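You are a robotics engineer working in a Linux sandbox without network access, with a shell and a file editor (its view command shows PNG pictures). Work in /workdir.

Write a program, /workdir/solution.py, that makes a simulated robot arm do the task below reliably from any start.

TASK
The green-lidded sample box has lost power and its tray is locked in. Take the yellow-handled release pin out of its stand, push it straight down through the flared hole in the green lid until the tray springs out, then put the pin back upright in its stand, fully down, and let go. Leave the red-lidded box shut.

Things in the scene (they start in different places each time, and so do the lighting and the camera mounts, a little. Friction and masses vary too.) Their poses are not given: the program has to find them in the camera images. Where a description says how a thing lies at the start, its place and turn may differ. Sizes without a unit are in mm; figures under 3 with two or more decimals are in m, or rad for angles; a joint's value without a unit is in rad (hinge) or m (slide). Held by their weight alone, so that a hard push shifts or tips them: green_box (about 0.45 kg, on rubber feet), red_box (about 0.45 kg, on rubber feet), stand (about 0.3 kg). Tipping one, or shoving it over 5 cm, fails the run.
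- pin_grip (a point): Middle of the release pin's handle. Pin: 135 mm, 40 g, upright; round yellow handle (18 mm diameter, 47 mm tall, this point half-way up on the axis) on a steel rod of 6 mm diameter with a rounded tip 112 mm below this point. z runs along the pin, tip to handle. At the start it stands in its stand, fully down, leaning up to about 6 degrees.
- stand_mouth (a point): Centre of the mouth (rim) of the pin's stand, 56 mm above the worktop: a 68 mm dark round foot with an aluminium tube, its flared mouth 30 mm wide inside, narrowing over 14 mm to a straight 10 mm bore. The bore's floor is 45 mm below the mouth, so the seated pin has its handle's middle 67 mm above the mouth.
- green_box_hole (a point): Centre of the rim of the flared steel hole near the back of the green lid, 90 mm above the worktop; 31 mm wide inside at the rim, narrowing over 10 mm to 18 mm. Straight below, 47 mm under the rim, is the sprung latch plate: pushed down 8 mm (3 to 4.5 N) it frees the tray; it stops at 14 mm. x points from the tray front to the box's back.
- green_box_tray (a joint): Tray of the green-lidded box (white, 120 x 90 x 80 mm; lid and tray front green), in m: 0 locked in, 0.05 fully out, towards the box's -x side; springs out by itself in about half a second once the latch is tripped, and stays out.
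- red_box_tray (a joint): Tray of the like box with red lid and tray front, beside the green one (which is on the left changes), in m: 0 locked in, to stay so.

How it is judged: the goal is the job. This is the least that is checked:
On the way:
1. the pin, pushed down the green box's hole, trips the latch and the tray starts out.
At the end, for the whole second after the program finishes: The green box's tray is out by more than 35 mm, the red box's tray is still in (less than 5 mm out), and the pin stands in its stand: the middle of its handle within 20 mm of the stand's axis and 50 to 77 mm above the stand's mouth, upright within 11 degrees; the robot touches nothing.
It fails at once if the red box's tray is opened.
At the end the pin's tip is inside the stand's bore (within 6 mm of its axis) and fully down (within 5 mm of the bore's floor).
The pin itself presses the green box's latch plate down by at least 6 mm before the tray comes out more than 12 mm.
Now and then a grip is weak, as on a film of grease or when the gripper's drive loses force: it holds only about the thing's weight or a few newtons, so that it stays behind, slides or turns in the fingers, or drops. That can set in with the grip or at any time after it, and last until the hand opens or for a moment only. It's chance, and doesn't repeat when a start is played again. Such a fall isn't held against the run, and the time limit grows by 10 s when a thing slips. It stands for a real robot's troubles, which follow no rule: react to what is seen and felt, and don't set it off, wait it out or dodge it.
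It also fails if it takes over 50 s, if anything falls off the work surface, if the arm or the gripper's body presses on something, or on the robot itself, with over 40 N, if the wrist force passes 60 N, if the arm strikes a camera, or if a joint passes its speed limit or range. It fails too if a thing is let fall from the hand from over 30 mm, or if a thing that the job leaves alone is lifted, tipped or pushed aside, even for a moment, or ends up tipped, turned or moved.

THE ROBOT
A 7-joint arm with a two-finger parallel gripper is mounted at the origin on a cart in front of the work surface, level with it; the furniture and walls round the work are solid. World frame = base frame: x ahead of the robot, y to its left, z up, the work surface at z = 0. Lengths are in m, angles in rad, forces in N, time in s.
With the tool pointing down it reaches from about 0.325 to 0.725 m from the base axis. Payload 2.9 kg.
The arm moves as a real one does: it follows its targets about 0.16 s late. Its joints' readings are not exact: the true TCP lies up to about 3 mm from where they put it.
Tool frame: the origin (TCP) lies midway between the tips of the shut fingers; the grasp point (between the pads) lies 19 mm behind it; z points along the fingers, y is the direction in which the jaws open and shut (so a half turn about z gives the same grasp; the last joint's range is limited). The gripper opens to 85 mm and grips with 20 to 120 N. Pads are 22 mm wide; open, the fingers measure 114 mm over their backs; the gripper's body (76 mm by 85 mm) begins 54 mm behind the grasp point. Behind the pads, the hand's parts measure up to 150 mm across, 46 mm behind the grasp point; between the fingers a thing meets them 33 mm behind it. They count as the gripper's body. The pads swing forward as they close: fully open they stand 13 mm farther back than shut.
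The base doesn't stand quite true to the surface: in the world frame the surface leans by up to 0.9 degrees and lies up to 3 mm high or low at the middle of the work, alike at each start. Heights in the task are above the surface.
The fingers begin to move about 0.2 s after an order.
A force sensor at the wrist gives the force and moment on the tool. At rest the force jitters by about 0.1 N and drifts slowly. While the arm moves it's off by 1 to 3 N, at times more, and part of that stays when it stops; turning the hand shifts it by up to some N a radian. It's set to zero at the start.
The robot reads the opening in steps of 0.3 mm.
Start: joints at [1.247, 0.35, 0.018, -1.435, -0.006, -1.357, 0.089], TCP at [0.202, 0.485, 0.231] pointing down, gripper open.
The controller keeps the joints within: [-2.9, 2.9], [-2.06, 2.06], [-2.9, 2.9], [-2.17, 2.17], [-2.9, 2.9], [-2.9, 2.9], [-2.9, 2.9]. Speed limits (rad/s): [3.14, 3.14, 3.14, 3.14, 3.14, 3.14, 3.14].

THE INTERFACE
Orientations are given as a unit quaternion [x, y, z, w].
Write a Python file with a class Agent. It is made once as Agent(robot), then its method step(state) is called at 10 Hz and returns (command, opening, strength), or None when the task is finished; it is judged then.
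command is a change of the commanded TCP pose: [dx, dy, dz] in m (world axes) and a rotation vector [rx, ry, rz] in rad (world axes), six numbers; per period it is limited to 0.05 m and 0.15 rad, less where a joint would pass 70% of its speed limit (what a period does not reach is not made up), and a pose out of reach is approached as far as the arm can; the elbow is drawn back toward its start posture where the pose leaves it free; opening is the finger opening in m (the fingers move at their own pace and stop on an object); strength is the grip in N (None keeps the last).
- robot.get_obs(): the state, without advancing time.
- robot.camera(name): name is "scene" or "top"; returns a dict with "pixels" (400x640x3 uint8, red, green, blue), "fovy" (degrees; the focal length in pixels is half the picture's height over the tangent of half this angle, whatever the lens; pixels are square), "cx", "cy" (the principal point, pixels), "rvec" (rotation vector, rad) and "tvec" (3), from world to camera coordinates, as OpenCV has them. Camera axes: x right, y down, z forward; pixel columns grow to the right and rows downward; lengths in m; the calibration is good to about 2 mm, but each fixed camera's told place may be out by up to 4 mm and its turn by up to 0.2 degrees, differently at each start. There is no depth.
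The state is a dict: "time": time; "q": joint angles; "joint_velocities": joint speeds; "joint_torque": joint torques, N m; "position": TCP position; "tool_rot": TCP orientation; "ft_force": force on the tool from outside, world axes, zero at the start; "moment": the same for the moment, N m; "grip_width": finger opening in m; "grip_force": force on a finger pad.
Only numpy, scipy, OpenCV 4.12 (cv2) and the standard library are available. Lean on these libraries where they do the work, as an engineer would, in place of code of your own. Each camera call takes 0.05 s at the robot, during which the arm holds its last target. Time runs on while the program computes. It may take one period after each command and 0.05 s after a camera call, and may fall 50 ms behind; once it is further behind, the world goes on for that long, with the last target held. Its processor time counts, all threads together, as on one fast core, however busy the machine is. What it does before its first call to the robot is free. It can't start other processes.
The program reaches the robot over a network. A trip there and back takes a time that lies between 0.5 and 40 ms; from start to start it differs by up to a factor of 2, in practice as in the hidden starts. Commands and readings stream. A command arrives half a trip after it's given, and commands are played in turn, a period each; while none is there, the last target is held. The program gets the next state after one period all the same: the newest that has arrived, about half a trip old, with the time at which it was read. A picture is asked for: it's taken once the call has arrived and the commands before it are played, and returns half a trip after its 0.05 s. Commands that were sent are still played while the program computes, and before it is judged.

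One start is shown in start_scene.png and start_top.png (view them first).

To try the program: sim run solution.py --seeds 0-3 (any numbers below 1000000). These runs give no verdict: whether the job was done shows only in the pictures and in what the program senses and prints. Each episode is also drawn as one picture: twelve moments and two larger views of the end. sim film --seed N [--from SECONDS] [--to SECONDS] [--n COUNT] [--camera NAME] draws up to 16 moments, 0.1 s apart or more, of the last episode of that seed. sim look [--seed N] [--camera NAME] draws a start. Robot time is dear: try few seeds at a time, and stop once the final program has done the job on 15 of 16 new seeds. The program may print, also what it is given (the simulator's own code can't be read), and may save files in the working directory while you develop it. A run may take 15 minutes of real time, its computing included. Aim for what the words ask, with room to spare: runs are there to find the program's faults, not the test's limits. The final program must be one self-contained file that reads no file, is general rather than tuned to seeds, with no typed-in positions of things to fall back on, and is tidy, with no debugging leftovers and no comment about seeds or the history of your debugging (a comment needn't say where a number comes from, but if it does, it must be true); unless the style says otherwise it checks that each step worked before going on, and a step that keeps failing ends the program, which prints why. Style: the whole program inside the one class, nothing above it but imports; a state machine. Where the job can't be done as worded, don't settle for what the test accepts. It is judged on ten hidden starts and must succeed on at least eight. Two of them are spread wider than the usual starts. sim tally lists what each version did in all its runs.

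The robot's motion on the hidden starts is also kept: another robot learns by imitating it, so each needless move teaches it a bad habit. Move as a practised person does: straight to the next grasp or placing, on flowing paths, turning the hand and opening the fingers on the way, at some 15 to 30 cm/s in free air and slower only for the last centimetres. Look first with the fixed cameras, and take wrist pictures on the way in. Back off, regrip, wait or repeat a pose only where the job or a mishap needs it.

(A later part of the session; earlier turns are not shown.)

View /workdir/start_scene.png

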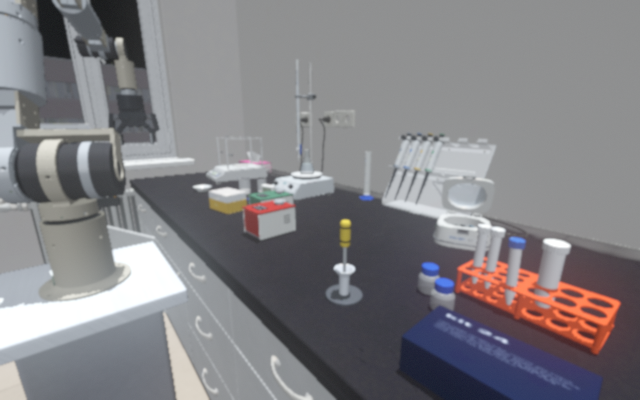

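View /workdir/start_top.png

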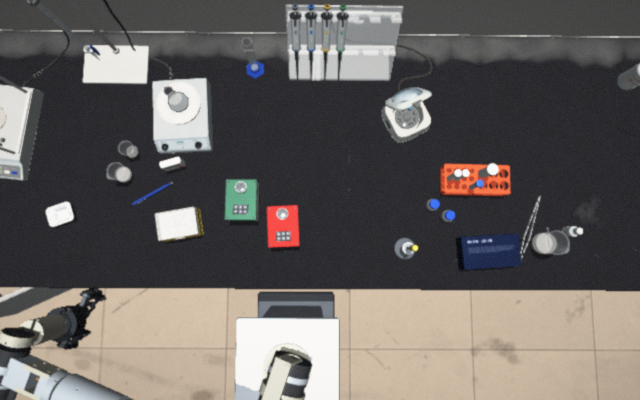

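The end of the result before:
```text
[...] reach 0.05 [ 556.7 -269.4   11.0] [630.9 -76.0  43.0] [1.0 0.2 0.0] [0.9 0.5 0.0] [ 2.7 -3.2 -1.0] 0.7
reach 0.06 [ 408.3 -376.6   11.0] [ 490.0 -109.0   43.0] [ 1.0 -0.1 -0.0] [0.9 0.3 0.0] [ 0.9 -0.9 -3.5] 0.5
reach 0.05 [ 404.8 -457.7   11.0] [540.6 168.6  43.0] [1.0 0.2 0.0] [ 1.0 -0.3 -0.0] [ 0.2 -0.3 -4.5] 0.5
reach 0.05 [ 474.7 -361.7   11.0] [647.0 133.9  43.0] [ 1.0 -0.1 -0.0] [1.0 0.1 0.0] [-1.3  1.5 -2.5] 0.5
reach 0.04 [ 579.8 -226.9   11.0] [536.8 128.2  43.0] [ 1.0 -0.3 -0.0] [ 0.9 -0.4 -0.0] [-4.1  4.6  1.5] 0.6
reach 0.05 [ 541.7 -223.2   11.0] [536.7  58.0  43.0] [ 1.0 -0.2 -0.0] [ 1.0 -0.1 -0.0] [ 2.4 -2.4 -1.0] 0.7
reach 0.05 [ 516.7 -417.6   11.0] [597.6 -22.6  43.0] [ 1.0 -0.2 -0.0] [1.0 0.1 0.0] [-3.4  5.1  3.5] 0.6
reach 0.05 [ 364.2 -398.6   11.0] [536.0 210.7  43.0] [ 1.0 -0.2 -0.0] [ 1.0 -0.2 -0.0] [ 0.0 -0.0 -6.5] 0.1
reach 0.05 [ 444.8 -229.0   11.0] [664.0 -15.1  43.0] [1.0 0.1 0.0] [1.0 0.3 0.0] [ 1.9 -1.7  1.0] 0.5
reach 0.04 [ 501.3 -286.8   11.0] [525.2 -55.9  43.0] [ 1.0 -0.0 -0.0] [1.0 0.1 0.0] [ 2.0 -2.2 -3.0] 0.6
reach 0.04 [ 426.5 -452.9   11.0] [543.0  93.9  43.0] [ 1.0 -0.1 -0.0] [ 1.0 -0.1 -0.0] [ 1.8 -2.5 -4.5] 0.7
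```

```bash
cd /workdir; cat solution.py devtail.py > dev.py; sim run dev.py --seeds 0-3
```

```text
seed 0: ran (5.07 s, 0.06 s of it while the program computed)
  peaks (forces smoothed over 0.04 s; joint_speed as a share of its limit): {'wrist_N': 1.88, 'joint_speed': 0.23}
  printed:
    Traceback (most recent call last):
      File "/workdir/dev.py", line 912, in step
        try: r=super().step(st)
               ~~~~~~~~~~~~^^^^
      File "/workdir/dev.py", line 72, in step
        self.state()
        ~~~~~~~~~~^^
      File "/workdir/dev.py", line 122, in reach
        self.sight_hand()
        ~~~~~~~~~~~~~~~^^
      File "/workdir/dev.py", line 778, in sight_hand
        _, match, _, best = cv2.minMaxLoc(cv2.matchTemplate(edges, mirrored, cv2.TM_CCORR_NORMED))
                                          ~~~~~~~~~~~~~~~~~^^^^^^^^^^^^^^^^^^^^^^^^^^^^^^^^^^^^^^
    cv2.error: OpenCV(4.12.0) /io/opencv/modules/imgproc/src/templmatch.cpp:1168: error: (-215:Assertion failed) (depth == CV_8U || depth == CV_32F) && type == _templ.type() && _img.dims() <= 2 in function 'matchTemplate'
    
    Traceback (most recent call last):
      File "/workdir/dev.py", line 912, in step
        try: r=super().step(st)
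               ~~~~~~~~~~~~^^^^
      File "/workdir/dev.py", line 72, in step
        self.state()
        ~~~~~~~~~~^^
      File "/workdir/dev.py", line 122, in reach
        self.sight_hand()
        ~~~~~~~~~~~~~~~^^
      File "/workdir/dev.py", line 778, in sight_hand
        _, match, _, best = cv2.minMaxLoc(cv2.matchTemplate(edges, mirrored, cv2.TM_CCORR_NORMED))
                                          ~~~~~~~~~~~~~~~~~^^^^^^^^^^^^^^^^^^^^^^^^^^^^^^^^^^^^^^
    cv2.error: OpenCV(4.12.0) /io/opencv/modules/imgproc/src/templmatch.cpp:1168: error: (-215:Assertion failed) (depth == CV_8U || depth == CV_32F) && type == _templ.type() && _img.dims() <= 2 in function 'matchTemplate'
    
    
    /workdir/logs/r63135.pkl arm [0. 0. 0.] contact None mingrip None survey:0.4/1.0 [survey 0.0] [reach 0.3]
seed 1: ran (4.8 s, 0.06 s of it while the program computed)
  peaks (forces smoothed over 0.04 s; joint_speed as a share of its limit): {'wrist_N': 1.86, 'joint_speed': 0.23}
  printed:
    Traceback (most recent call last):
      File "/workdir/dev.py", line 912, in step
        try: r=super().step(st)
               ~~~~~~~~~~~~^^^^
      File "/workdir/dev.py", line 72, in step
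        self.state()
        ~~~~~~~~~~^^
      File "/workdir/dev.py", line 122, in reach
        self.sight_hand()
        ~~~~~~~~~~~~~~~^^
      File "/workdir/dev.py", line 778, in sight_hand
        _, match, _, best = cv2.minMaxLoc(cv2.matchTemplate(edges, mirrored, cv2.TM_CCORR_NORMED))
                                          ~~~~~~~~~~~~~~~~~^^^^^^^^^^^^^^^^^^^^^^^^^^^^^^^^^^^^^^
    cv2.error: OpenCV(4.12.0) /io/opencv/modules/imgproc/src/templmatch.cpp:1168: error: (-215:Assertion failed) (depth == CV_8U || depth == CV_32F) && type == _templ.type() && _img.dims() <= 2 in function 'matchTemplate'
    
    Traceback (most recent call last):
      File "/workdir/dev.py", line 912, in step
        try: r=super().step(st)
               ~~~~~~~~~~~~^^^^
      File "/workdir/dev.py", line 72, in step
        self.state()
        ~~~~~~~~~~^^
      File "/workdir/dev.py", line 122, in reach
        self.sight_hand()
        ~~~~~~~~~~~~~~~^^
      File "/workdir/dev.py", line 778, in sight_hand
        _, match, _, best = cv2.minMaxLoc(cv2.matchTemplate(edges, mirrored, cv2.TM_CCORR_NORMED))
                                          ~~~~~~~~~~~~~~~~~^^^^^^^^^^^^^^^^^^^^^^^^^^^^^^^^^^^^^^
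    cv2.error: OpenCV(4.12.0) /io/opencv/modules/imgproc/src/templmatch.cpp:1168: error: (-215:Assertion failed) (depth == CV_8U || depth == CV_32F) && type == _templ.type() && _img.dims() <= 2 in function 'matchTemplate'
    
    
    /workdir/logs/r88498.pkl arm [0. 0. 0.] contact None mingrip None survey:8.0/-0.5 [survey 0.0] [reach 0.3]
seed 2: ran (5.31 s)
  peaks (forces smoothed over 0.04 s; joint_speed as a share of its limit): {'wrist_N': 1.78, 'joint_speed': 0.25}
  printed:
    Traceback (most recent call last):
      File "/workdir/dev.py", line 912, in step
        try: r=super().step(st)
               ~~~~~~~~~~~~^^^^
      File "/workdir/dev.py", line 72, in step
        self.state()
        ~~~~~~~~~~^^
      File "/workdir/dev.py", line 122, in reach
        self.sight_hand()
        ~~~~~~~~~~~~~~~^^
      File "/workdir/dev.py", line 778, in sight_hand
        _, match, _, best = cv2.minMaxLoc(cv2.matchTemplate(edges, mirrored, cv2.TM_CCORR_NORMED))
                                          ~~~~~~~~~~~~~~~~~^^^^^^^^^^^^^^^^^^^^^^^^^^^^^^^^^^^^^^
    cv2.error: OpenCV(4.12.0) /io/opencv/modules/imgproc/src/templmatch.cpp:1168: error: (-215:Assertion failed) (depth == CV_8U || depth == CV_32F) && type == _templ.type() && _img.dims() <= 2 in function 'matchTemplate'
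    
    Traceback (most recent call last):
      File "/workdir/dev.py", line 912, in step
        try: r=super().step(st)
               ~~~~~~~~~~~~^^^^
      File "/workdir/dev.py", line 72, in step
        self.state()
        ~~~~~~~~~~^^
      File "/workdir/dev.py", line 122, in reach
        self.sight_hand()
        ~~~~~~~~~~~~~~~^^
      File "/workdir/dev.py", line 778, in sight_hand
        _, match, _, best = cv2.minMaxLoc(cv2.matchTemplate(edges, mirrored, cv2.TM_CCORR_NORMED))
                                          ~~~~~~~~~~~~~~~~~^^^^^^^^^^^^^^^^^^^^^^^^^^^^^^^^^^^^^^
    cv2.error: OpenCV(4.12.0) /io/opencv/modules/imgproc/src/templmatch.cpp:1168: error: (-215:Assertion failed) (depth == CV_8U || depth == CV_32F) && type == _templ.type() && _img.dims() <= 2 in function 'matchTemplate'
    
    
    /workdir/logs/r80785.pkl arm [0. 0. 0.] contact None mingrip None survey:-4.3/-4.0 [survey 0.0] [reach 0.2]
seed 3: ran (4.89 s, 0.05 s of it while the program computed)
  peaks (forces smoothed over 0.04 s; joint_speed as a share of its limit): {'wrist_N': 1.83, 'joint_speed': 0.32}
  printed:
    Traceback (most recent call last):
      File "/workdir/dev.py", line 912, in step
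        try: r=super().step(st)
               ~~~~~~~~~~~~^^^^
      File "/workdir/dev.py", line 72, in step
        self.state()
        ~~~~~~~~~~^^
      File "/workdir/dev.py", line 122, in reach
        self.sight_hand()
        ~~~~~~~~~~~~~~~^^
      File "/workdir/dev.py", line 778, in sight_hand
        _, match, _, best = cv2.minMaxLoc(cv2.matchTemplate(edges, mirrored, cv2.TM_CCORR_NORMED))
                                          ~~~~~~~~~~~~~~~~~^^^^^^^^^^^^^^^^^^^^^^^^^^^^^^^^^^^^^^
    cv2.error: OpenCV(4.12.0) /io/opencv/modules/imgproc/src/templmatch.cpp:1168: error: (-215:Assertion failed) (depth == CV_8U || depth == CV_32F) && type == _templ.type() && _img.dims() <= 2 in function 'matchTemplate'
    
    Traceback (most recent call last):
      File "/workdir/dev.py", line 912, in step
        try: r=super().step(st)
               ~~~~~~~~~~~~^^^^
      File "/workdir/dev.py", line 72, in step
        self.state()
        ~~~~~~~~~~^^
      File "/workdir/dev.py", line 122, in reach
        self.sight_hand()
        ~~~~~~~~~~~~~~~^^
      File "/workdir/dev.py", line 778, in sight_hand
        _, match, _, best = cv2.minMaxLoc(cv2.matchTemplate(edges, mirrored, cv2.TM_CCORR_NORMED))
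                                          ~~~~~~~~~~~~~~~~~^^^^^^^^^^^^^^^^^^^^^^^^^^^^^^^^^^^^^^
    cv2.error: OpenCV(4.12.0) /io/opencv/modules/imgproc/src/templmatch.cpp:1168: error: (-215:Assertion failed) (depth == CV_8U || depth == CV_32F) && type == _templ.type() && _img.dims() <= 2 in function 'matchTemplate'
    
    
    /workdir/logs/r29530.pkl arm [0. 0. 0.] contact None mingrip None survey:-3.9/2.0 [survey 0.0] [reach 0.3]
seed 0 drawn, picture: /workdir/pics/film_30_0.png
seed 1 drawn, picture: /workdir/pics/film_30_1.png
seed 2 drawn, picture: /workdir/pics/film_30_2.png
seed 3 drawn, picture: /workdir/pics/film_30_3.png
4 run
```

```bash
cd /workdir; sed -i 's/dark, light = np.percentile(grey, \[20, 75\])/dark, light = np.percentile(grey, [20, 75]).tolist()/' solution.py; sed -i 's/traceback.print_exc();//' devtail.py; cat solution.py devtail.py > dev.py; sim run dev.py --seeds 1; python3 lg.py logs/r88498.pkl 2.5 30
```

```text
seed 1: ran (20.41 s, 0.05 s of it while the program computed)
  peaks (forces smoothed over 0.04 s; joint_speed as a share of its limit): {'wrist_N': 5.7, 'joint_speed': 0.23}
  printed:
    5.6 s: the pin has slid -10 mm in the fingers
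    6.9 s: gripping the pin anew
    8.5 s: the pin has slid -12 mm in the fingers
    9.8 s: gripping the pin anew
    11.6 s: the pin has slid -11 mm in the fingers
    12.9 s: gripping the pin anew
    14.7 s: the pin has slid -10 mm in the fingers
    16.0 s: gripping the pin anew
    17.8 s: the pin has slid -12 mm in the fingers
    Giving up: gripping the pin anew, 5 times
    /workdir/logs/r88498.pkl arm [ 6.1 -5.2  0. ] contact None mingrip 11.1 survey:8.0/-0.5 [survey 0.0] [reach 0.3] [grip 4.2] [carry 5.0] carry:1.1/-9.5 [insert 5.7] [loosen 7.0] [grip 7.4] [carry 8.0] carry:1.4/-12.0 [insert 8.6] [loosen 9.9] [grip 10.4] [carry 11.0] carry:1.0/-11.0 [insert 11.7] [loosen 13.0] [grip 13.5] [carry 14.1] carry:0.9/-10.5 [insert 14.8] [loosen 16.1] [grip 16.6] [carry 17.2] carry:0.8/-11.5 [insert 17.9]
seed 1 drawn, picture: /workdir/pics/film_31_1.png
1 run
2.50 reach [473.0 -90.0 200.0  51.9   0.4] [-36.1  74.5   5.5] [0.9 0.6 0.1] 58 58.2 0.0
2.60 reach [ 485.6 -116.7  193.6   51.1    0.4] [-36.3  74.0  10.8] [-0.2  0.8  0.3] 58 58.2 0.0
2.70 reach [ 497.5 -142.1  182.2   50.4    0.4] [-36.0  71.0  20.9] [ 0.2 -0.9  1.0] 58 58.2 0.0
2.80 reach [ 507.2 -162.7  170.9   49.9    0.4] [-33.1  65.1  28.6] [ 0.1 -0.2  1.4] 58 58.2 0.0
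2.90 reach [ 513.5 -176.1  162.8   49.5    0.4] [-28.4  52.8  29.1] [-0.0  0.2  0.3] 58 58.2 0.0
3.00 reach [ 516.4 -182.2  159.1   49.3    0.4] [-21.3  34.5  22.9] [-0.2 -0.4 -0.3] 58 58.2 0.0
3.10 reach [ 517.1 -183.6  159.0   49.3    0.4] [-14.8  13.3  13.7] [-0.1 -2.4 -0.6] 58 58.2 0.0
3.20 reach [ 517.1 -183.6  159.0   49.3    0.4] [-9.4  2.7  7.0] [ 1.0 -0.6 -0.9] 58 58.2 0.0
3.30 reach [ 517.1 -183.6  154.0   49.3    0.4] [-5.2 -1.1  8.5] [ 0.2 -0.4 -0.2] 58 58.2 0.0
3.40 reach [ 511.0 -178.4  144.0   49.3    0.4] [-0.5 -1.0 15.0] [ 0.3 -0.1  0.4] 58 58.2 0.0
3.58 reach [ 512.5 -179.7  129.9   49.3    0.4] [ 0.3  0.4 27.6] [0.2 0.2 0.2] 58 58.2 0.0
3.68 reach [ 515.6 -182.3  118.5   49.3    0.4] [-2.1  3.2 33.0] [-0.0  0.1 -0.2] 58 58.2 0.0
3.78 reach [ 517.1 -183.6  110.0   49.3    0.4] [-3.6  4.6 30.3] [0.5 0.6 0.1] 58 58.2 0.0
3.88 reach [ 517.1 -183.6  104.5   49.3    0.4] [-2.6  3.9 23.7] [ 0.0 -0.0 -0.2] 58 58.2 0.0
3.98 reach [ 517.1 -183.6  104.0   49.3    0.4] [-1.1  2.1 13.9] [-0.0  0.2 -0.5] 58 58.2 0.0
4.08 reach [ 517.1 -183.6  104.0   49.3    0.4] [-0.7  0.2  6.4] [ 0.3  0.2 -0.5] 58 58.2 0.0
4.18 grip [ 517.1 -183.6  104.0   49.3    0.4] [-0.9 -1.5  2.6] [ 0.0 -0.6 -0.2] 0 58.2 0.0
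4.28 grip [ 517.1 -183.6  104.0   49.3    0.4] [-0.4 -1.0  0.9] [ 0.3  0.2 -0.2] 0 58.2 0.0
4.38 grip [ 517.1 -183.6  104.0   49.3    0.4] [-0.5 -0.8 -0.5] [0.1 0.2 0.0] 0 58.2 0.0
4.48 grip [ 517.1 -183.6  104.0   49.3    0.4] [-0.6 -0.6 -1.7] [ 0.1 -0.1 -0.1] 0 48.7 0.0
4.58 grip [ 517.1 -183.6  104.0   49.3    0.4] [-0.8 -0.4 -2.7] [ 0.4 -0.2 -0.3] 0 33.9 0.0
4.68 grip [ 517.1 -183.6  104.0   49.3    0.4] [-0.7 -0.3 -2.2] [ 0.1  0.1 -0.2] 0 18.7 0.0
4.78 grip [ 517.1 -183.6  104.0   49.3    0.4] [-0.5 -0.3 -1.4] [ 0.2  0.0 -0.5] 0 16.9 35.5
4.88 grip [ 516.4 -183.9   12.0   49.0    0.5] [-0.2  0.1 -1.0] [ 0.5 -0.2 -0.3] 0 16.9 35.3
4.98 carry [ 516.4 -183.9   16.4   49.0    0.5] [-0.1  0.2 -5.0] [-0.3 -0.1 -0.3] 0 17.5 13.9
5.08 carry [ 516.4 -183.9   25.9   49.0    0.5] [  0.0   0.2 -13.7] [-0.5  0.6 -0.6] 0 17.5 11.4
5.18 carry [ 516.4 -183.9   40.5   49.0    0.5] [  1.0  -0.2 -25.9] [ 0.4  0.2 -0.2] 0 17.5 11.2
5.28 carry [ 516.4 -183.9   58.5   49.0    0.5] [ -2.1   0.5 -39.2] [-0.6 -0.0 -1.7] 0 17.5 11.2
5.38 carry [ 517.1 -182.7   77.5   49.0    0.5] [ -2.3  -0.8 -47.0] [-0.1 -0.4 -1.5] 0 17.5 11.1
5.48 carry [ 517.0 -182.7   68.0   49.0    0.5] [ -0.7  -0.8 -18.7] [ 0.2  0.1 -0.6] 0 17.5 11.1
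5.66 insert [ 516.6 -183.3   63.0   49.0    0.5] [ 0.7 -0.1 -1.3] [ 0.4 -0.0  0.3] 0 17.5 11.1
5.76 insert [ 516.3 -183.8   56.2   49.0    0.5] [1.0 0.9 9.7] [0.0 0.1 0.7] 0 17.5 11.1
5.86 insert [ 516.3 -183.8   50.2   49.0    0.5] [ 1.1  0.8 15.6] [-0.1 -0.1 -0.1] 0 17.5 11.1
5.96 insert [ 516.3 -183.8   44.2   49.0    0.5] [ 3.8 -0.5 20.5] [ 0.0 -0.2  0.0] 0 17.5 11.1
6.06 insert [ 516.3 -183.8   38.2   49.0    0.5] [ 3.3 -0.6 22.1] [ 0.3 -0.3  0.8] 0 17.5 11.1
6.16 insert [ 516.3 -183.8   32.2   49.0    0.5] [ 2.1 -0.4 21.1] [ 0.2  0.2 -0.5] 0 17.5 11.1
6.26 insert [ 516.3 -183.8   26.2   49.0    0.5] [ 1.6 -0.2 19.8] [0.0 0.4 0.2] 0 17.5 11.1
6.36 insert [ 516.3 -183.8   20.2   49.0    0.5] [ 1.1 -0.2 18.8] [-0.1  0.2 -0.4] 0 17.5 11.1
6.46 insert [ 516.3 -183.8   14.2   49.0    0.5] [ 0.9 -0.1 18.2] [ 0.1  0.0 -0.5] 0 17.5 11.1
6.56 insert [ 516.3 -183.8   11.8   49.0    0.5] [ 0.8 -0.1 14.3] [ 0.2  0.4 -0.1] 0 17.5 11.1
6.66 insert [ 516.3 -183.8   11.0   49.0    0.5] [ 0.6 -0.1  9.0] [-0.1 -0.2 -0.4] 0 17.5 11.1
6.76 insert [ 516.3 -183.8   11.0   49.0    0.5] [ 0.5 -0.1  4.7] [ 0.1 -0.1 -0.2] 0 17.5 11.1
6.86 insert [ 516.4 -183.7  115.3   49.0    0.5] [ 0.3 -0.0 -0.0] [ 0.2  0.4 -0.4] 32 17.5 11.1
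6.96 loosen [ 516.6 -183.6  113.1   49.0    0.5] [ 0.1 -0.1  1.4] [ 0.1  0.3 -0.2] 32 17.5 11.1
7.06 loosen [ 517.1 -183.4  108.6   49.0    0.5] [-0.2 -0.4  5.7] [ 0.3  0.1 -0.2] 32 17.5 11.1
7.16 loosen [ 517.3 -183.3  106.4   49.0    0.5] [-0.4 -0.4  7.6] [-0.0  0.3  0.5] 32 27.0 0.0
7.26 loosen [ 517.3 -183.3  106.4   49.0    0.5] [-0.1 -0.3  6.1] [ 0.1 -0.2  0.4] 32 32.1 0.0
7.36 grip [ 517.3 -183.3  106.4   49.0    0.5] [ 0.1 -0.1  3.5] [-0.4 -0.2  0.4] 0 32.1 0.0
7.46 grip [ 517.3 -183.3  106.4   49.0    0.5] [ 0.3 -0.0  2.0] [ 0.0 -0.1  0.5] 0 32.1 0.1
7.56 grip [ 517.3 -183.3  106.4   49.0    0.5] [ 0.3 -0.0  1.4] [-0.2 -0.1  0.3] 0 32.1 0.0
7.66 grip [ 517.3 -183.3  106.4   49.0    0.5] [ 0.3 -0.0  1.1] [-0.3 -0.1  0.3] 0 22.3 0.0
7.76 grip [ 517.3 -183.3  106.4   49.0    0.5] [ 0.3 -0.1  0.9] [-0.5  0.0  2.3] 0 16.9 35.6
7.86 grip [ 516.7 -184.1   11.2   49.0    0.5] [ 0.5 -0.2 -0.2] [-0.6  0.3  3.5] 0 16.9 35.8
7.96 carry [ 516.7 -184.1   15.6   49.0    0.5] [ 0.6 -0.2 -4.7] [-0.8  0.4  4.9] 0 16.9 35.9
8.06 carry [ 516.7 -184.1   25.2   49.0    0.5] [  0.6  -0.2 -14.3] [-1.3  0.8  6.0] 0 16.9 36.1
8.16 carry [ 516.7 -184.1   39.9   49.0    0.5] [  0.3  -0.1 -29.0] [0.3 0.1 4.0] 0 16.9 35.8
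8.26 carry [ 516.7 -184.1   58.0   49.0    0.5] [ -3.2   1.2 -43.9] [-0.3 -0.1 -1.8] 0 16.9 35.3
8.36 carry [ 517.3 -182.8   77.2   49.0    0.5] [ -2.8  -0.5 -50.2] [-0.4 -0.2 -0.8] 0 16.9 35.3
8.46 carry [ 517.3 -182.8   65.2   49.0    0.5] [ -0.7  -0.6 -19.4] [ 0.2 -0.0 -0.6] 0 16.9 35.3
8.64 insert [ 517.2 -183.5   60.2   49.0    0.5] [ 0.2  0.3 -2.6] [-0.2  0.1  0.5] 0 16.9 35.3
8.74 insert [ 517.2 -184.2   54.2   49.0    0.5] [0.2 1.3 7.9] [ 0.1 -0.1  0.1] 0 16.9 35.3
8.84 insert [ 517.2 -184.2   48.2   49.0    0.5] [ 0.2  1.2 14.1] [ 0.1  0.0 -0.5] 0 16.9 35.3
8.94 insert [ 517.2 -184.2   42.2   49.0    0.5] [ 1.8  0.0 19.9] [ 0.1 -0.1 -0.2] 0 16.9 35.3
9.04 insert [ 517.2 -184.2   36.2   49.0    0.5] [ 3.0 -0.6 22.1] [ 0.3 -0.2 -0.1] 0 16.9 35.3
9.14 insert [ 517.2 -184.2   30.2   49.0    0.5] [ 2.2 -0.4 21.0] [-0.0  0.1  0.2] 0 16.9 35.3
9.24 insert [ 517.2 -184.2   24.2   49.0    0.5] [ 1.5 -0.3 19.7] [0.3 0.2 0.0] 0 16.9 35.3
9.34 insert [ 517.2 -184.2   18.2   49.0    0.5] [ 1.2 -0.2 18.7] [-0.2 -0.2 -0.1] 0 16.9 35.3
9.44 insert [ 517.2 -184.2   13.1   49.0    0.5] [ 0.9 -0.1 17.2] [-0.0 -0.0  0.2] 0 16.9 35.3
9.54 insert [ 517.2 -184.2   10.9   49.0    0.5] [ 0.3  0.0 13.1] [-0.5  0.5 -0.0] 0 16.9 35.4
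9.64 insert [ 517.2 -184.2   10.9   49.0    0.5] [0.3 0.2 7.4] [-0.6 -0.0 -0.3] 0 16.9 35.4
9.74 insert [ 517.2 -184.2   10.9   49.0    0.5] [ 0.3 -0.1  3.6] [-0.4  0.1  0.2] 0 16.9 35.4
9.84 insert [ 517.9 -183.4  121.0   49.0    0.5] [ 0.2 -0.0  0.0] [-0.7  0.1  0.1] 32 16.9 35.4
9.94 loosen [ 518.0 -183.4  118.5   49.0    0.5] [0.3 0.0 2.0] [-0.9  0.2 -0.2] 32 16.9 35.4
10.04 loosen [ 518.0 -183.5  113.4   49.0    0.5] [0.3 0.1 7.1] [-0.8  0.0 -0.0] 32 16.9 35.4
10.14 loosen [ 518.1 -183.7  108.4   49.0    0.5] [ 0.8  0.0 12.1] [ 0.4 -0.3  0.9] 32 26.4 0.0
10.24 loosen [ 518.1 -183.7  105.9   49.0    0.5] [ 0.6  0.1 11.7] [ 0.1 -0.1  0.6] 32 32.1 0.0
10.34 loosen [ 518.1 -183.7  105.9   49.0    0.5] [0.4 0.1 7.3] [ 0.4 -0.3  0.2] 32 32.1 0.0
10.44 grip [ 518.1 -183.7  105.9   49.0    0.5] [0.3 0.1 3.6] [ 0.2 -0.0  0.5] 0 32.1 0.0
10.54 grip [ 518.1 -183.7  105.9   49.0    0.5] [0.3 0.0 1.9] [0.1 0.1 0.1] 0 32.1 0.0
10.64 grip [ 518.1 -183.7  105.9   49.0    0.5] [ 0.4 -0.0  1.3] [0.3 0.0 0.2] 0 32.1 0.0
10.74 grip [ 518.1 -183.7  105.9   49.0    0.5] [ 0.4 -0.0  1.1] [0.3 0.1 0.2] 0 22.3 0.0
10.84 grip [ 518.1 -183.7  105.9   49.0    0.5] [0.4 0.1 1.1] [-0.2  0.4  1.8] 0 16.3 33.9
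10.94 grip [ 517.3 -184.7   11.0   49.0    0.5] [0.7 0.0 0.0] [-0.3  0.7  2.0] 0 16.3 33.9
11.04 carry [ 517.3 -184.7   15.4   49.0    0.5] [ 0.7  0.0 -4.4] [-0.5  0.7  1.9] 0 16.3 34.0
11.14 carry [ 517.3 -184.7   24.9   49.0    0.5] [  0.8   0.0 -14.0] [-0.4  0.9  2.0] 0 16.3 34.0
11.24 carry [ 517.3 -184.7   39.7   49.0    0.5] [  0.1   0.1 -28.7] [0.3 0.5 1.6] 0 16.3 33.8
11.34 carry [ 517.3 -184.7   57.9   49.0    0.5] [ -2.7   1.1 -43.6] [-0.0  0.9 -1.2] 0 16.3 33.9
11.44 carry [ 518.0 -183.4   77.1   49.0    0.5] [ -2.7  -0.8 -50.1] [-0.1 -0.7 -1.1] 0 16.3 33.9
11.54 carry [ 517.9 -183.5   66.1   49.0    0.5] [ -0.7  -1.0 -19.3] [-0.6 -0.5 -0.2] 0 16.3 33.9
11.72 insert [ 518.0 -184.0   61.1   49.0    0.5] [ 0.2 -0.0 -2.4] [-0.0 -0.5  0.6] 0 16.3 33.9
11.82 insert [ 518.0 -184.6   55.1   49.0    0.5] [0.1 0.9 8.0] [0.0 0.0 0.3] 0 16.3 33.9
11.93 insert [ 518.0 -184.6   49.1   49.0    0.5] [ 0.1  0.9 14.2] [ 0.1 -0.2 -0.5] 0 16.3 33.9
12.03 insert [ 518.0 -184.6   43.1   49.0    0.5] [ 1.3  0.1 20.0] [ 0.8 -0.7 -0.1] 0 16.3 33.9
12.12 insert [ 518.0 -184.6   37.1   49.0    0.5] [ 2.8 -0.4 22.2] [ 0.6 -0.0 -0.1] 0 16.3 33.9
12.22 insert [ 518.0 -184.6   31.1   49.0    0.5] [ 2.0 -0.2 20.8] [-0.2  0.5  0.5] 0 16.3 33.9
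12.32 insert [ 518.0 -184.6   25.1   49.0    0.5] [ 1.5 -0.0 19.6] [ 0.4 -0.4 -0.3] 0 16.3 33.9
12.43 insert [ 518.0 -184.6   19.1   49.0    0.5] [ 1.2  0.1 18.6] [-0.0 -0.2  0.4] 0 16.3 33.9
12.53 insert [ 518.0 -184.6   13.6   49.0    0.5] [ 1.0  0.3 17.6] [-0.4  0.2  0.7] 0 16.3 34.0
12.62 insert [ 518.0 -184.6   11.4   49.0    0.5] [ 0.6  0.5 13.4] [-0.3  0.3  0.1] 0 16.3 34.0
12.72 insert [ 518.0 -184.6   11.0   49.0    0.5] [0.6 0.6 7.9] [-0.8 -0.2  0.1] 0 16.3 34.0
12.82 insert [ 518.0 -184.6   11.0   49.0    0.5] [0.6 0.5 3.9] [-0.6  0.0 -0.1] 0 16.3 33.9
12.93 insert [ 518.9 -183.6  120.0   49.0    0.5] [0.4 0.2 0.0] [-0.3 -0.0  0.1] 32 16.3 34.0
13.03 loosen [ 518.9 -183.6  117.6   49.0    0.5] [0.4 0.1 1.7] [-0.6  0.1 -0.0] 32 16.3 34.0
13.12 loosen [ 519.0 -183.7  113.0   49.0    0.5] [0.2 0.1 6.4] [-0.3  0.2  0.0] 32 16.3 33.9
13.22 loosen [ 519.1 -183.8  108.4   49.0    0.5] [ 0.5  0.1 11.1] [0.1 0.1 0.6] 32 25.8 0.0
13.32 loosen [ 519.2 -183.8  106.0   49.0    0.5] [ 0.7  0.0 10.9] [0.4 0.3 0.2] 32 32.1 0.0
13.43 loosen [ 519.2 -183.8  106.0   49.0    0.5] [0.5 0.1 6.8] [ 0.3 -0.2  0.0] 32 32.1 0.0
13.53 grip [ 519.2 -183.8  106.0   49.0    0.5] [0.4 0.2 3.4] [ 0.3  0.1 -0.2] 0 32.1 0.0
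13.62 grip [ 519.2 -183.8  106.0   49.0    0.5] [0.4 0.2 1.8] [0.3 0.0 0.1] 0 32.1 0.0
13.72 grip [ 519.2 -183.8  106.0   49.0    0.5] [ 0.4 -0.1  1.3] [0.1 0.0 0.1] 0 32.1 0.0
13.82 grip [ 519.2 -183.8  106.0   49.0    0.5] [ 0.4 -0.0  1.1] [ 0.2  0.1 -0.1] 0 22.3 0.0
13.93 grip [ 519.2 -183.8  106.0   49.0    0.5] [0.3 0.1 1.1] [-0.8  0.4  1.2] 0 16.9 34.0
14.03 grip [ 518.4 -184.7   11.0   49.0    0.5] [0.6 0.0 0.0] [-0.0  0.2  1.1] 0 16.9 34.1
14.12 carry [ 518.4 -184.7   15.3   49.0    0.5] [ 0.6 -0.0 -4.3] [-0.0  0.5  1.2] 0 16.9 34.1
14.22 carry [ 518.4 -184.7   24.9   49.0    0.5] [  0.5  -0.1 -13.9] [-0.1  0.7  1.5] 0 16.9 34.2
14.32 carry [ 518.4 -184.7   39.7   49.0    0.5] [  0.3  -0.1 -28.7] [0.3 0.5 1.3] 0 16.9 34.1
14.43 carry [ 518.4 -184.7   57.9   49.0    0.5] [ -2.9   0.8 -43.4] [-0.0  0.2 -1.6] 0 16.9 34.1
14.53 carry [ 519.0 -183.4   77.1   49.0    0.5] [ -2.7  -1.3 -50.0] [-0.2  0.7 -0.8] 0 16.9 34.1
14.62 carry [ 519.0 -183.5   66.6   49.0    0.5] [ -1.0  -1.8 -20.7] [ 0.3  0.4 -0.1] 0 16.9 34.1
14.80 insert [ 519.0 -184.1   61.6   49.0    0.5] [-0.1 -1.1 -3.0] [ 0.4 -0.2  0.5] 0 16.9 34.1
14.90 insert [ 518.9 -184.7   55.6   49.0    0.5] [0.0 0.3 7.8] [0.1 0.1 0.3] 0 16.9 34.1
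15.00 insert [ 518.9 -184.7   49.6   49.0    0.5] [ 0.1  0.6 14.0] [ 0.1  0.1 -0.6] 0 16.9 34.1
15.10 insert [ 518.9 -184.7   43.6   49.0    0.5] [ 1.2 -0.1 19.9] [ 0.2 -0.7  0.1] 0 16.9 34.1
15.20 insert [ 518.9 -184.7   37.6   49.0    0.5] [ 2.7 -0.6 22.2] [ 0.1 -0.4 -0.3] 0 16.9 34.1
15.30 insert [ 518.9 -184.7   31.6   49.0    0.5] [ 2.1 -0.4 21.0] [-0.2  0.4 -0.5] 0 16.9 34.1
15.40 insert [ 518.9 -184.7   25.6   49.0    0.5] [ 1.6 -0.1 19.6] [ 0.4 -0.0  0.0] 0 16.9 34.1
15.50 insert [ 518.9 -184.7   19.6   49.0    0.5] [ 1.3  0.1 18.6] [ 0.4 -0.0 -0.4] 0 16.9 34.1
15.60 insert [ 518.9 -184.7   13.8   49.0    0.5] [ 0.9 -0.2 17.8] [-0.5  0.0 -0.0] 0 16.9 34.2
15.70 insert [ 518.9 -184.7   11.6   49.0    0.5] [ 0.5 -0.6 13.7] [-0.4 -0.2 -0.5] 0 16.9 34.3
15.80 insert [ 518.9 -184.7   11.0   49.0    0.5] [ 0.2 -0.7  8.5] [-0.5  0.3 -0.7] 0 16.9 34.2
15.90 insert [ 518.9 -184.7   11.0   49.0    0.5] [ 0.2 -0.7  4.4] [-0.6  0.1 -0.7] 0 16.9 34.2
16.00 insert [ 519.8 -183.8  119.9   49.0    0.5] [ 0.1 -0.5  0.0] [-0.6 -0.3 -0.1] 32 16.9 34.2
16.10 loosen [ 519.8 -183.9  117.6   49.0    0.5] [ 0.2 -0.3  1.5] [-0.7 -0.3  0.0] 32 16.9 34.1
16.20 loosen [ 519.8 -184.2  113.1   49.0    0.5] [0.2 0.1 6.1] [-0.8 -0.3 -0.0] 32 16.9 34.1
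16.30 loosen [ 519.8 -184.6  108.6   49.0    0.5] [ 0.4  0.4 10.7] [-0.5  0.3  0.4] 32 26.4 0.0
16.40 loosen [ 519.8 -184.7  106.3   49.0    0.5] [ 1.0  0.5 10.8] [-0.0 -0.0  0.4] 32 32.1 0.0
16.50 loosen [ 519.8 -184.7  106.3   49.0    0.5] [0.7 0.5 6.7] [-0.1 -0.1 -0.0] 32 32.1 0.0
16.60 grip [ 519.8 -184.7  106.3   49.0    0.5] [0.6 0.5 3.4] [ 0.0  0.2 -0.0] 0 32.1 0.0
16.70 grip [ 519.8 -184.7  106.3   49.0    0.5] [0.5 0.2 1.8] [-0.1  0.0  0.3] 0 32.1 0.0
16.80 grip [ 519.8 -184.7  106.3   49.0    0.5] [0.5 0.2 1.3] [-0.1 -0.1  0.3] 0 32.1 0.0
16.90 grip [ 519.8 -184.7  106.3   49.0    0.5] [0.5 0.2 1.1] [ 0.0 -0.0  0.3] 0 22.3 0.0
17.00 grip [ 519.8 -184.7  106.3   49.0    0.5] [0.3 0.4 1.1] [-0.9  0.1  1.6] 0 16.9 35.2
17.10 grip [ 518.9 -185.7   11.0   49.0    0.5] [0.6 0.3 0.0] [-0.3  0.3  1.5] 0 16.9 35.2
17.20 carry [ 518.9 -185.7   15.4   49.0    0.5] [ 0.6  0.3 -4.3] [-0.3  0.3  1.5] 0 16.9 35.2
17.30 carry [ 518.9 -185.7   24.9   49.0    0.5] [  0.6   0.3 -13.9] [-0.4  0.4  1.5] 0 16.9 35.2
17.40 carry [ 518.9 -185.7   39.7   49.0    0.5] [  0.3   0.2 -28.7] [0.2 0.2 1.4] 0 16.9 35.2
17.50 carry [ 518.9 -185.7   57.9   49.0    0.5] [ -2.7   0.9 -43.5] [ 0.1  0.4 -1.7] 0 16.9 35.0
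17.60 carry [ 519.5 -184.4   77.1   49.0    0.5] [ -2.8  -1.5 -50.1] [-0.0  0.8 -0.6] 0 16.9 35.1
17.70 carry [ 519.5 -184.5   65.6   49.0    0.5] [ -1.1  -2.0 -19.3] [ 0.4  0.7 -0.9] 0 16.9 35.0
17.88 insert [ 519.5 -185.0   60.6   49.0    0.5] [-0.1 -0.8 -2.5] [0.7 0.2 0.8] 0 16.9 35.0
17.98 insert [ 519.5 -185.5   54.6   49.0    0.5] [0.0 0.7 8.0] [-0.2  0.0  0.1] 0 16.9 35.0
18.08 insert [ 519.5 -185.5   48.6   49.0    0.5] [ 0.1  1.1 14.0] [ 0.1 -0.0 -0.7] 0 16.9 35.0
18.18 insert [ 519.5 -185.5   42.6   49.0    0.5] [ 1.5  0.7 19.9] [ 0.5 -0.2  0.1] 0 16.9 35.0
18.28 insert [ 519.5 -185.5   36.6   49.0    0.5] [ 2.9  0.3 22.1] [0.4 0.3 0.5] 0 16.9 35.0
18.38 insert [ 519.5 -185.5   30.6   49.0    0.5] [ 2.2  0.3 20.8] [ 0.2 -0.0  0.1] 0 16.9 35.0
18.48 insert [ 519.5 -185.5   24.6   49.0    0.5] [ 1.7  0.3 19.6] [-0.2 -0.0  0.1] 0 16.9 35.0
18.58 insert [ 519.5 -185.5   18.6   49.0    0.5] [ 1.4  0.5 18.6] [-0.1  0.1 -0.4] 0 16.9 35.0
18.68 insert [ 519.5 -185.5   13.3   49.0    0.5] [ 1.1  0.3 17.3] [ 0.2 -0.3  0.1] 0 16.9 35.0
18.78 insert [ 519.5 -185.5   11.1   49.0    0.5] [ 0.3 -0.3 13.2] [-1.0  0.5  0.1] 0 16.9 35.1
18.88 insert [ 519.5 -185.5   11.0   49.0    0.5] [ 0.2 -0.4  7.6] [-0.5 -0.1  0.2] 0 16.9 35.1
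18.98 insert [ 519.5 -185.5   11.0   49.0    0.5] [ 0.2 -0.4  3.7] [-0.6  0.0 -0.2] 0 16.9 35.1
19.08 insert [ 519.5 -185.5   11.0   49.0    0.5] [ 0.4 -0.4  2.0] [-0.5 -0.5 -0.2] 0 16.9 35.1
```

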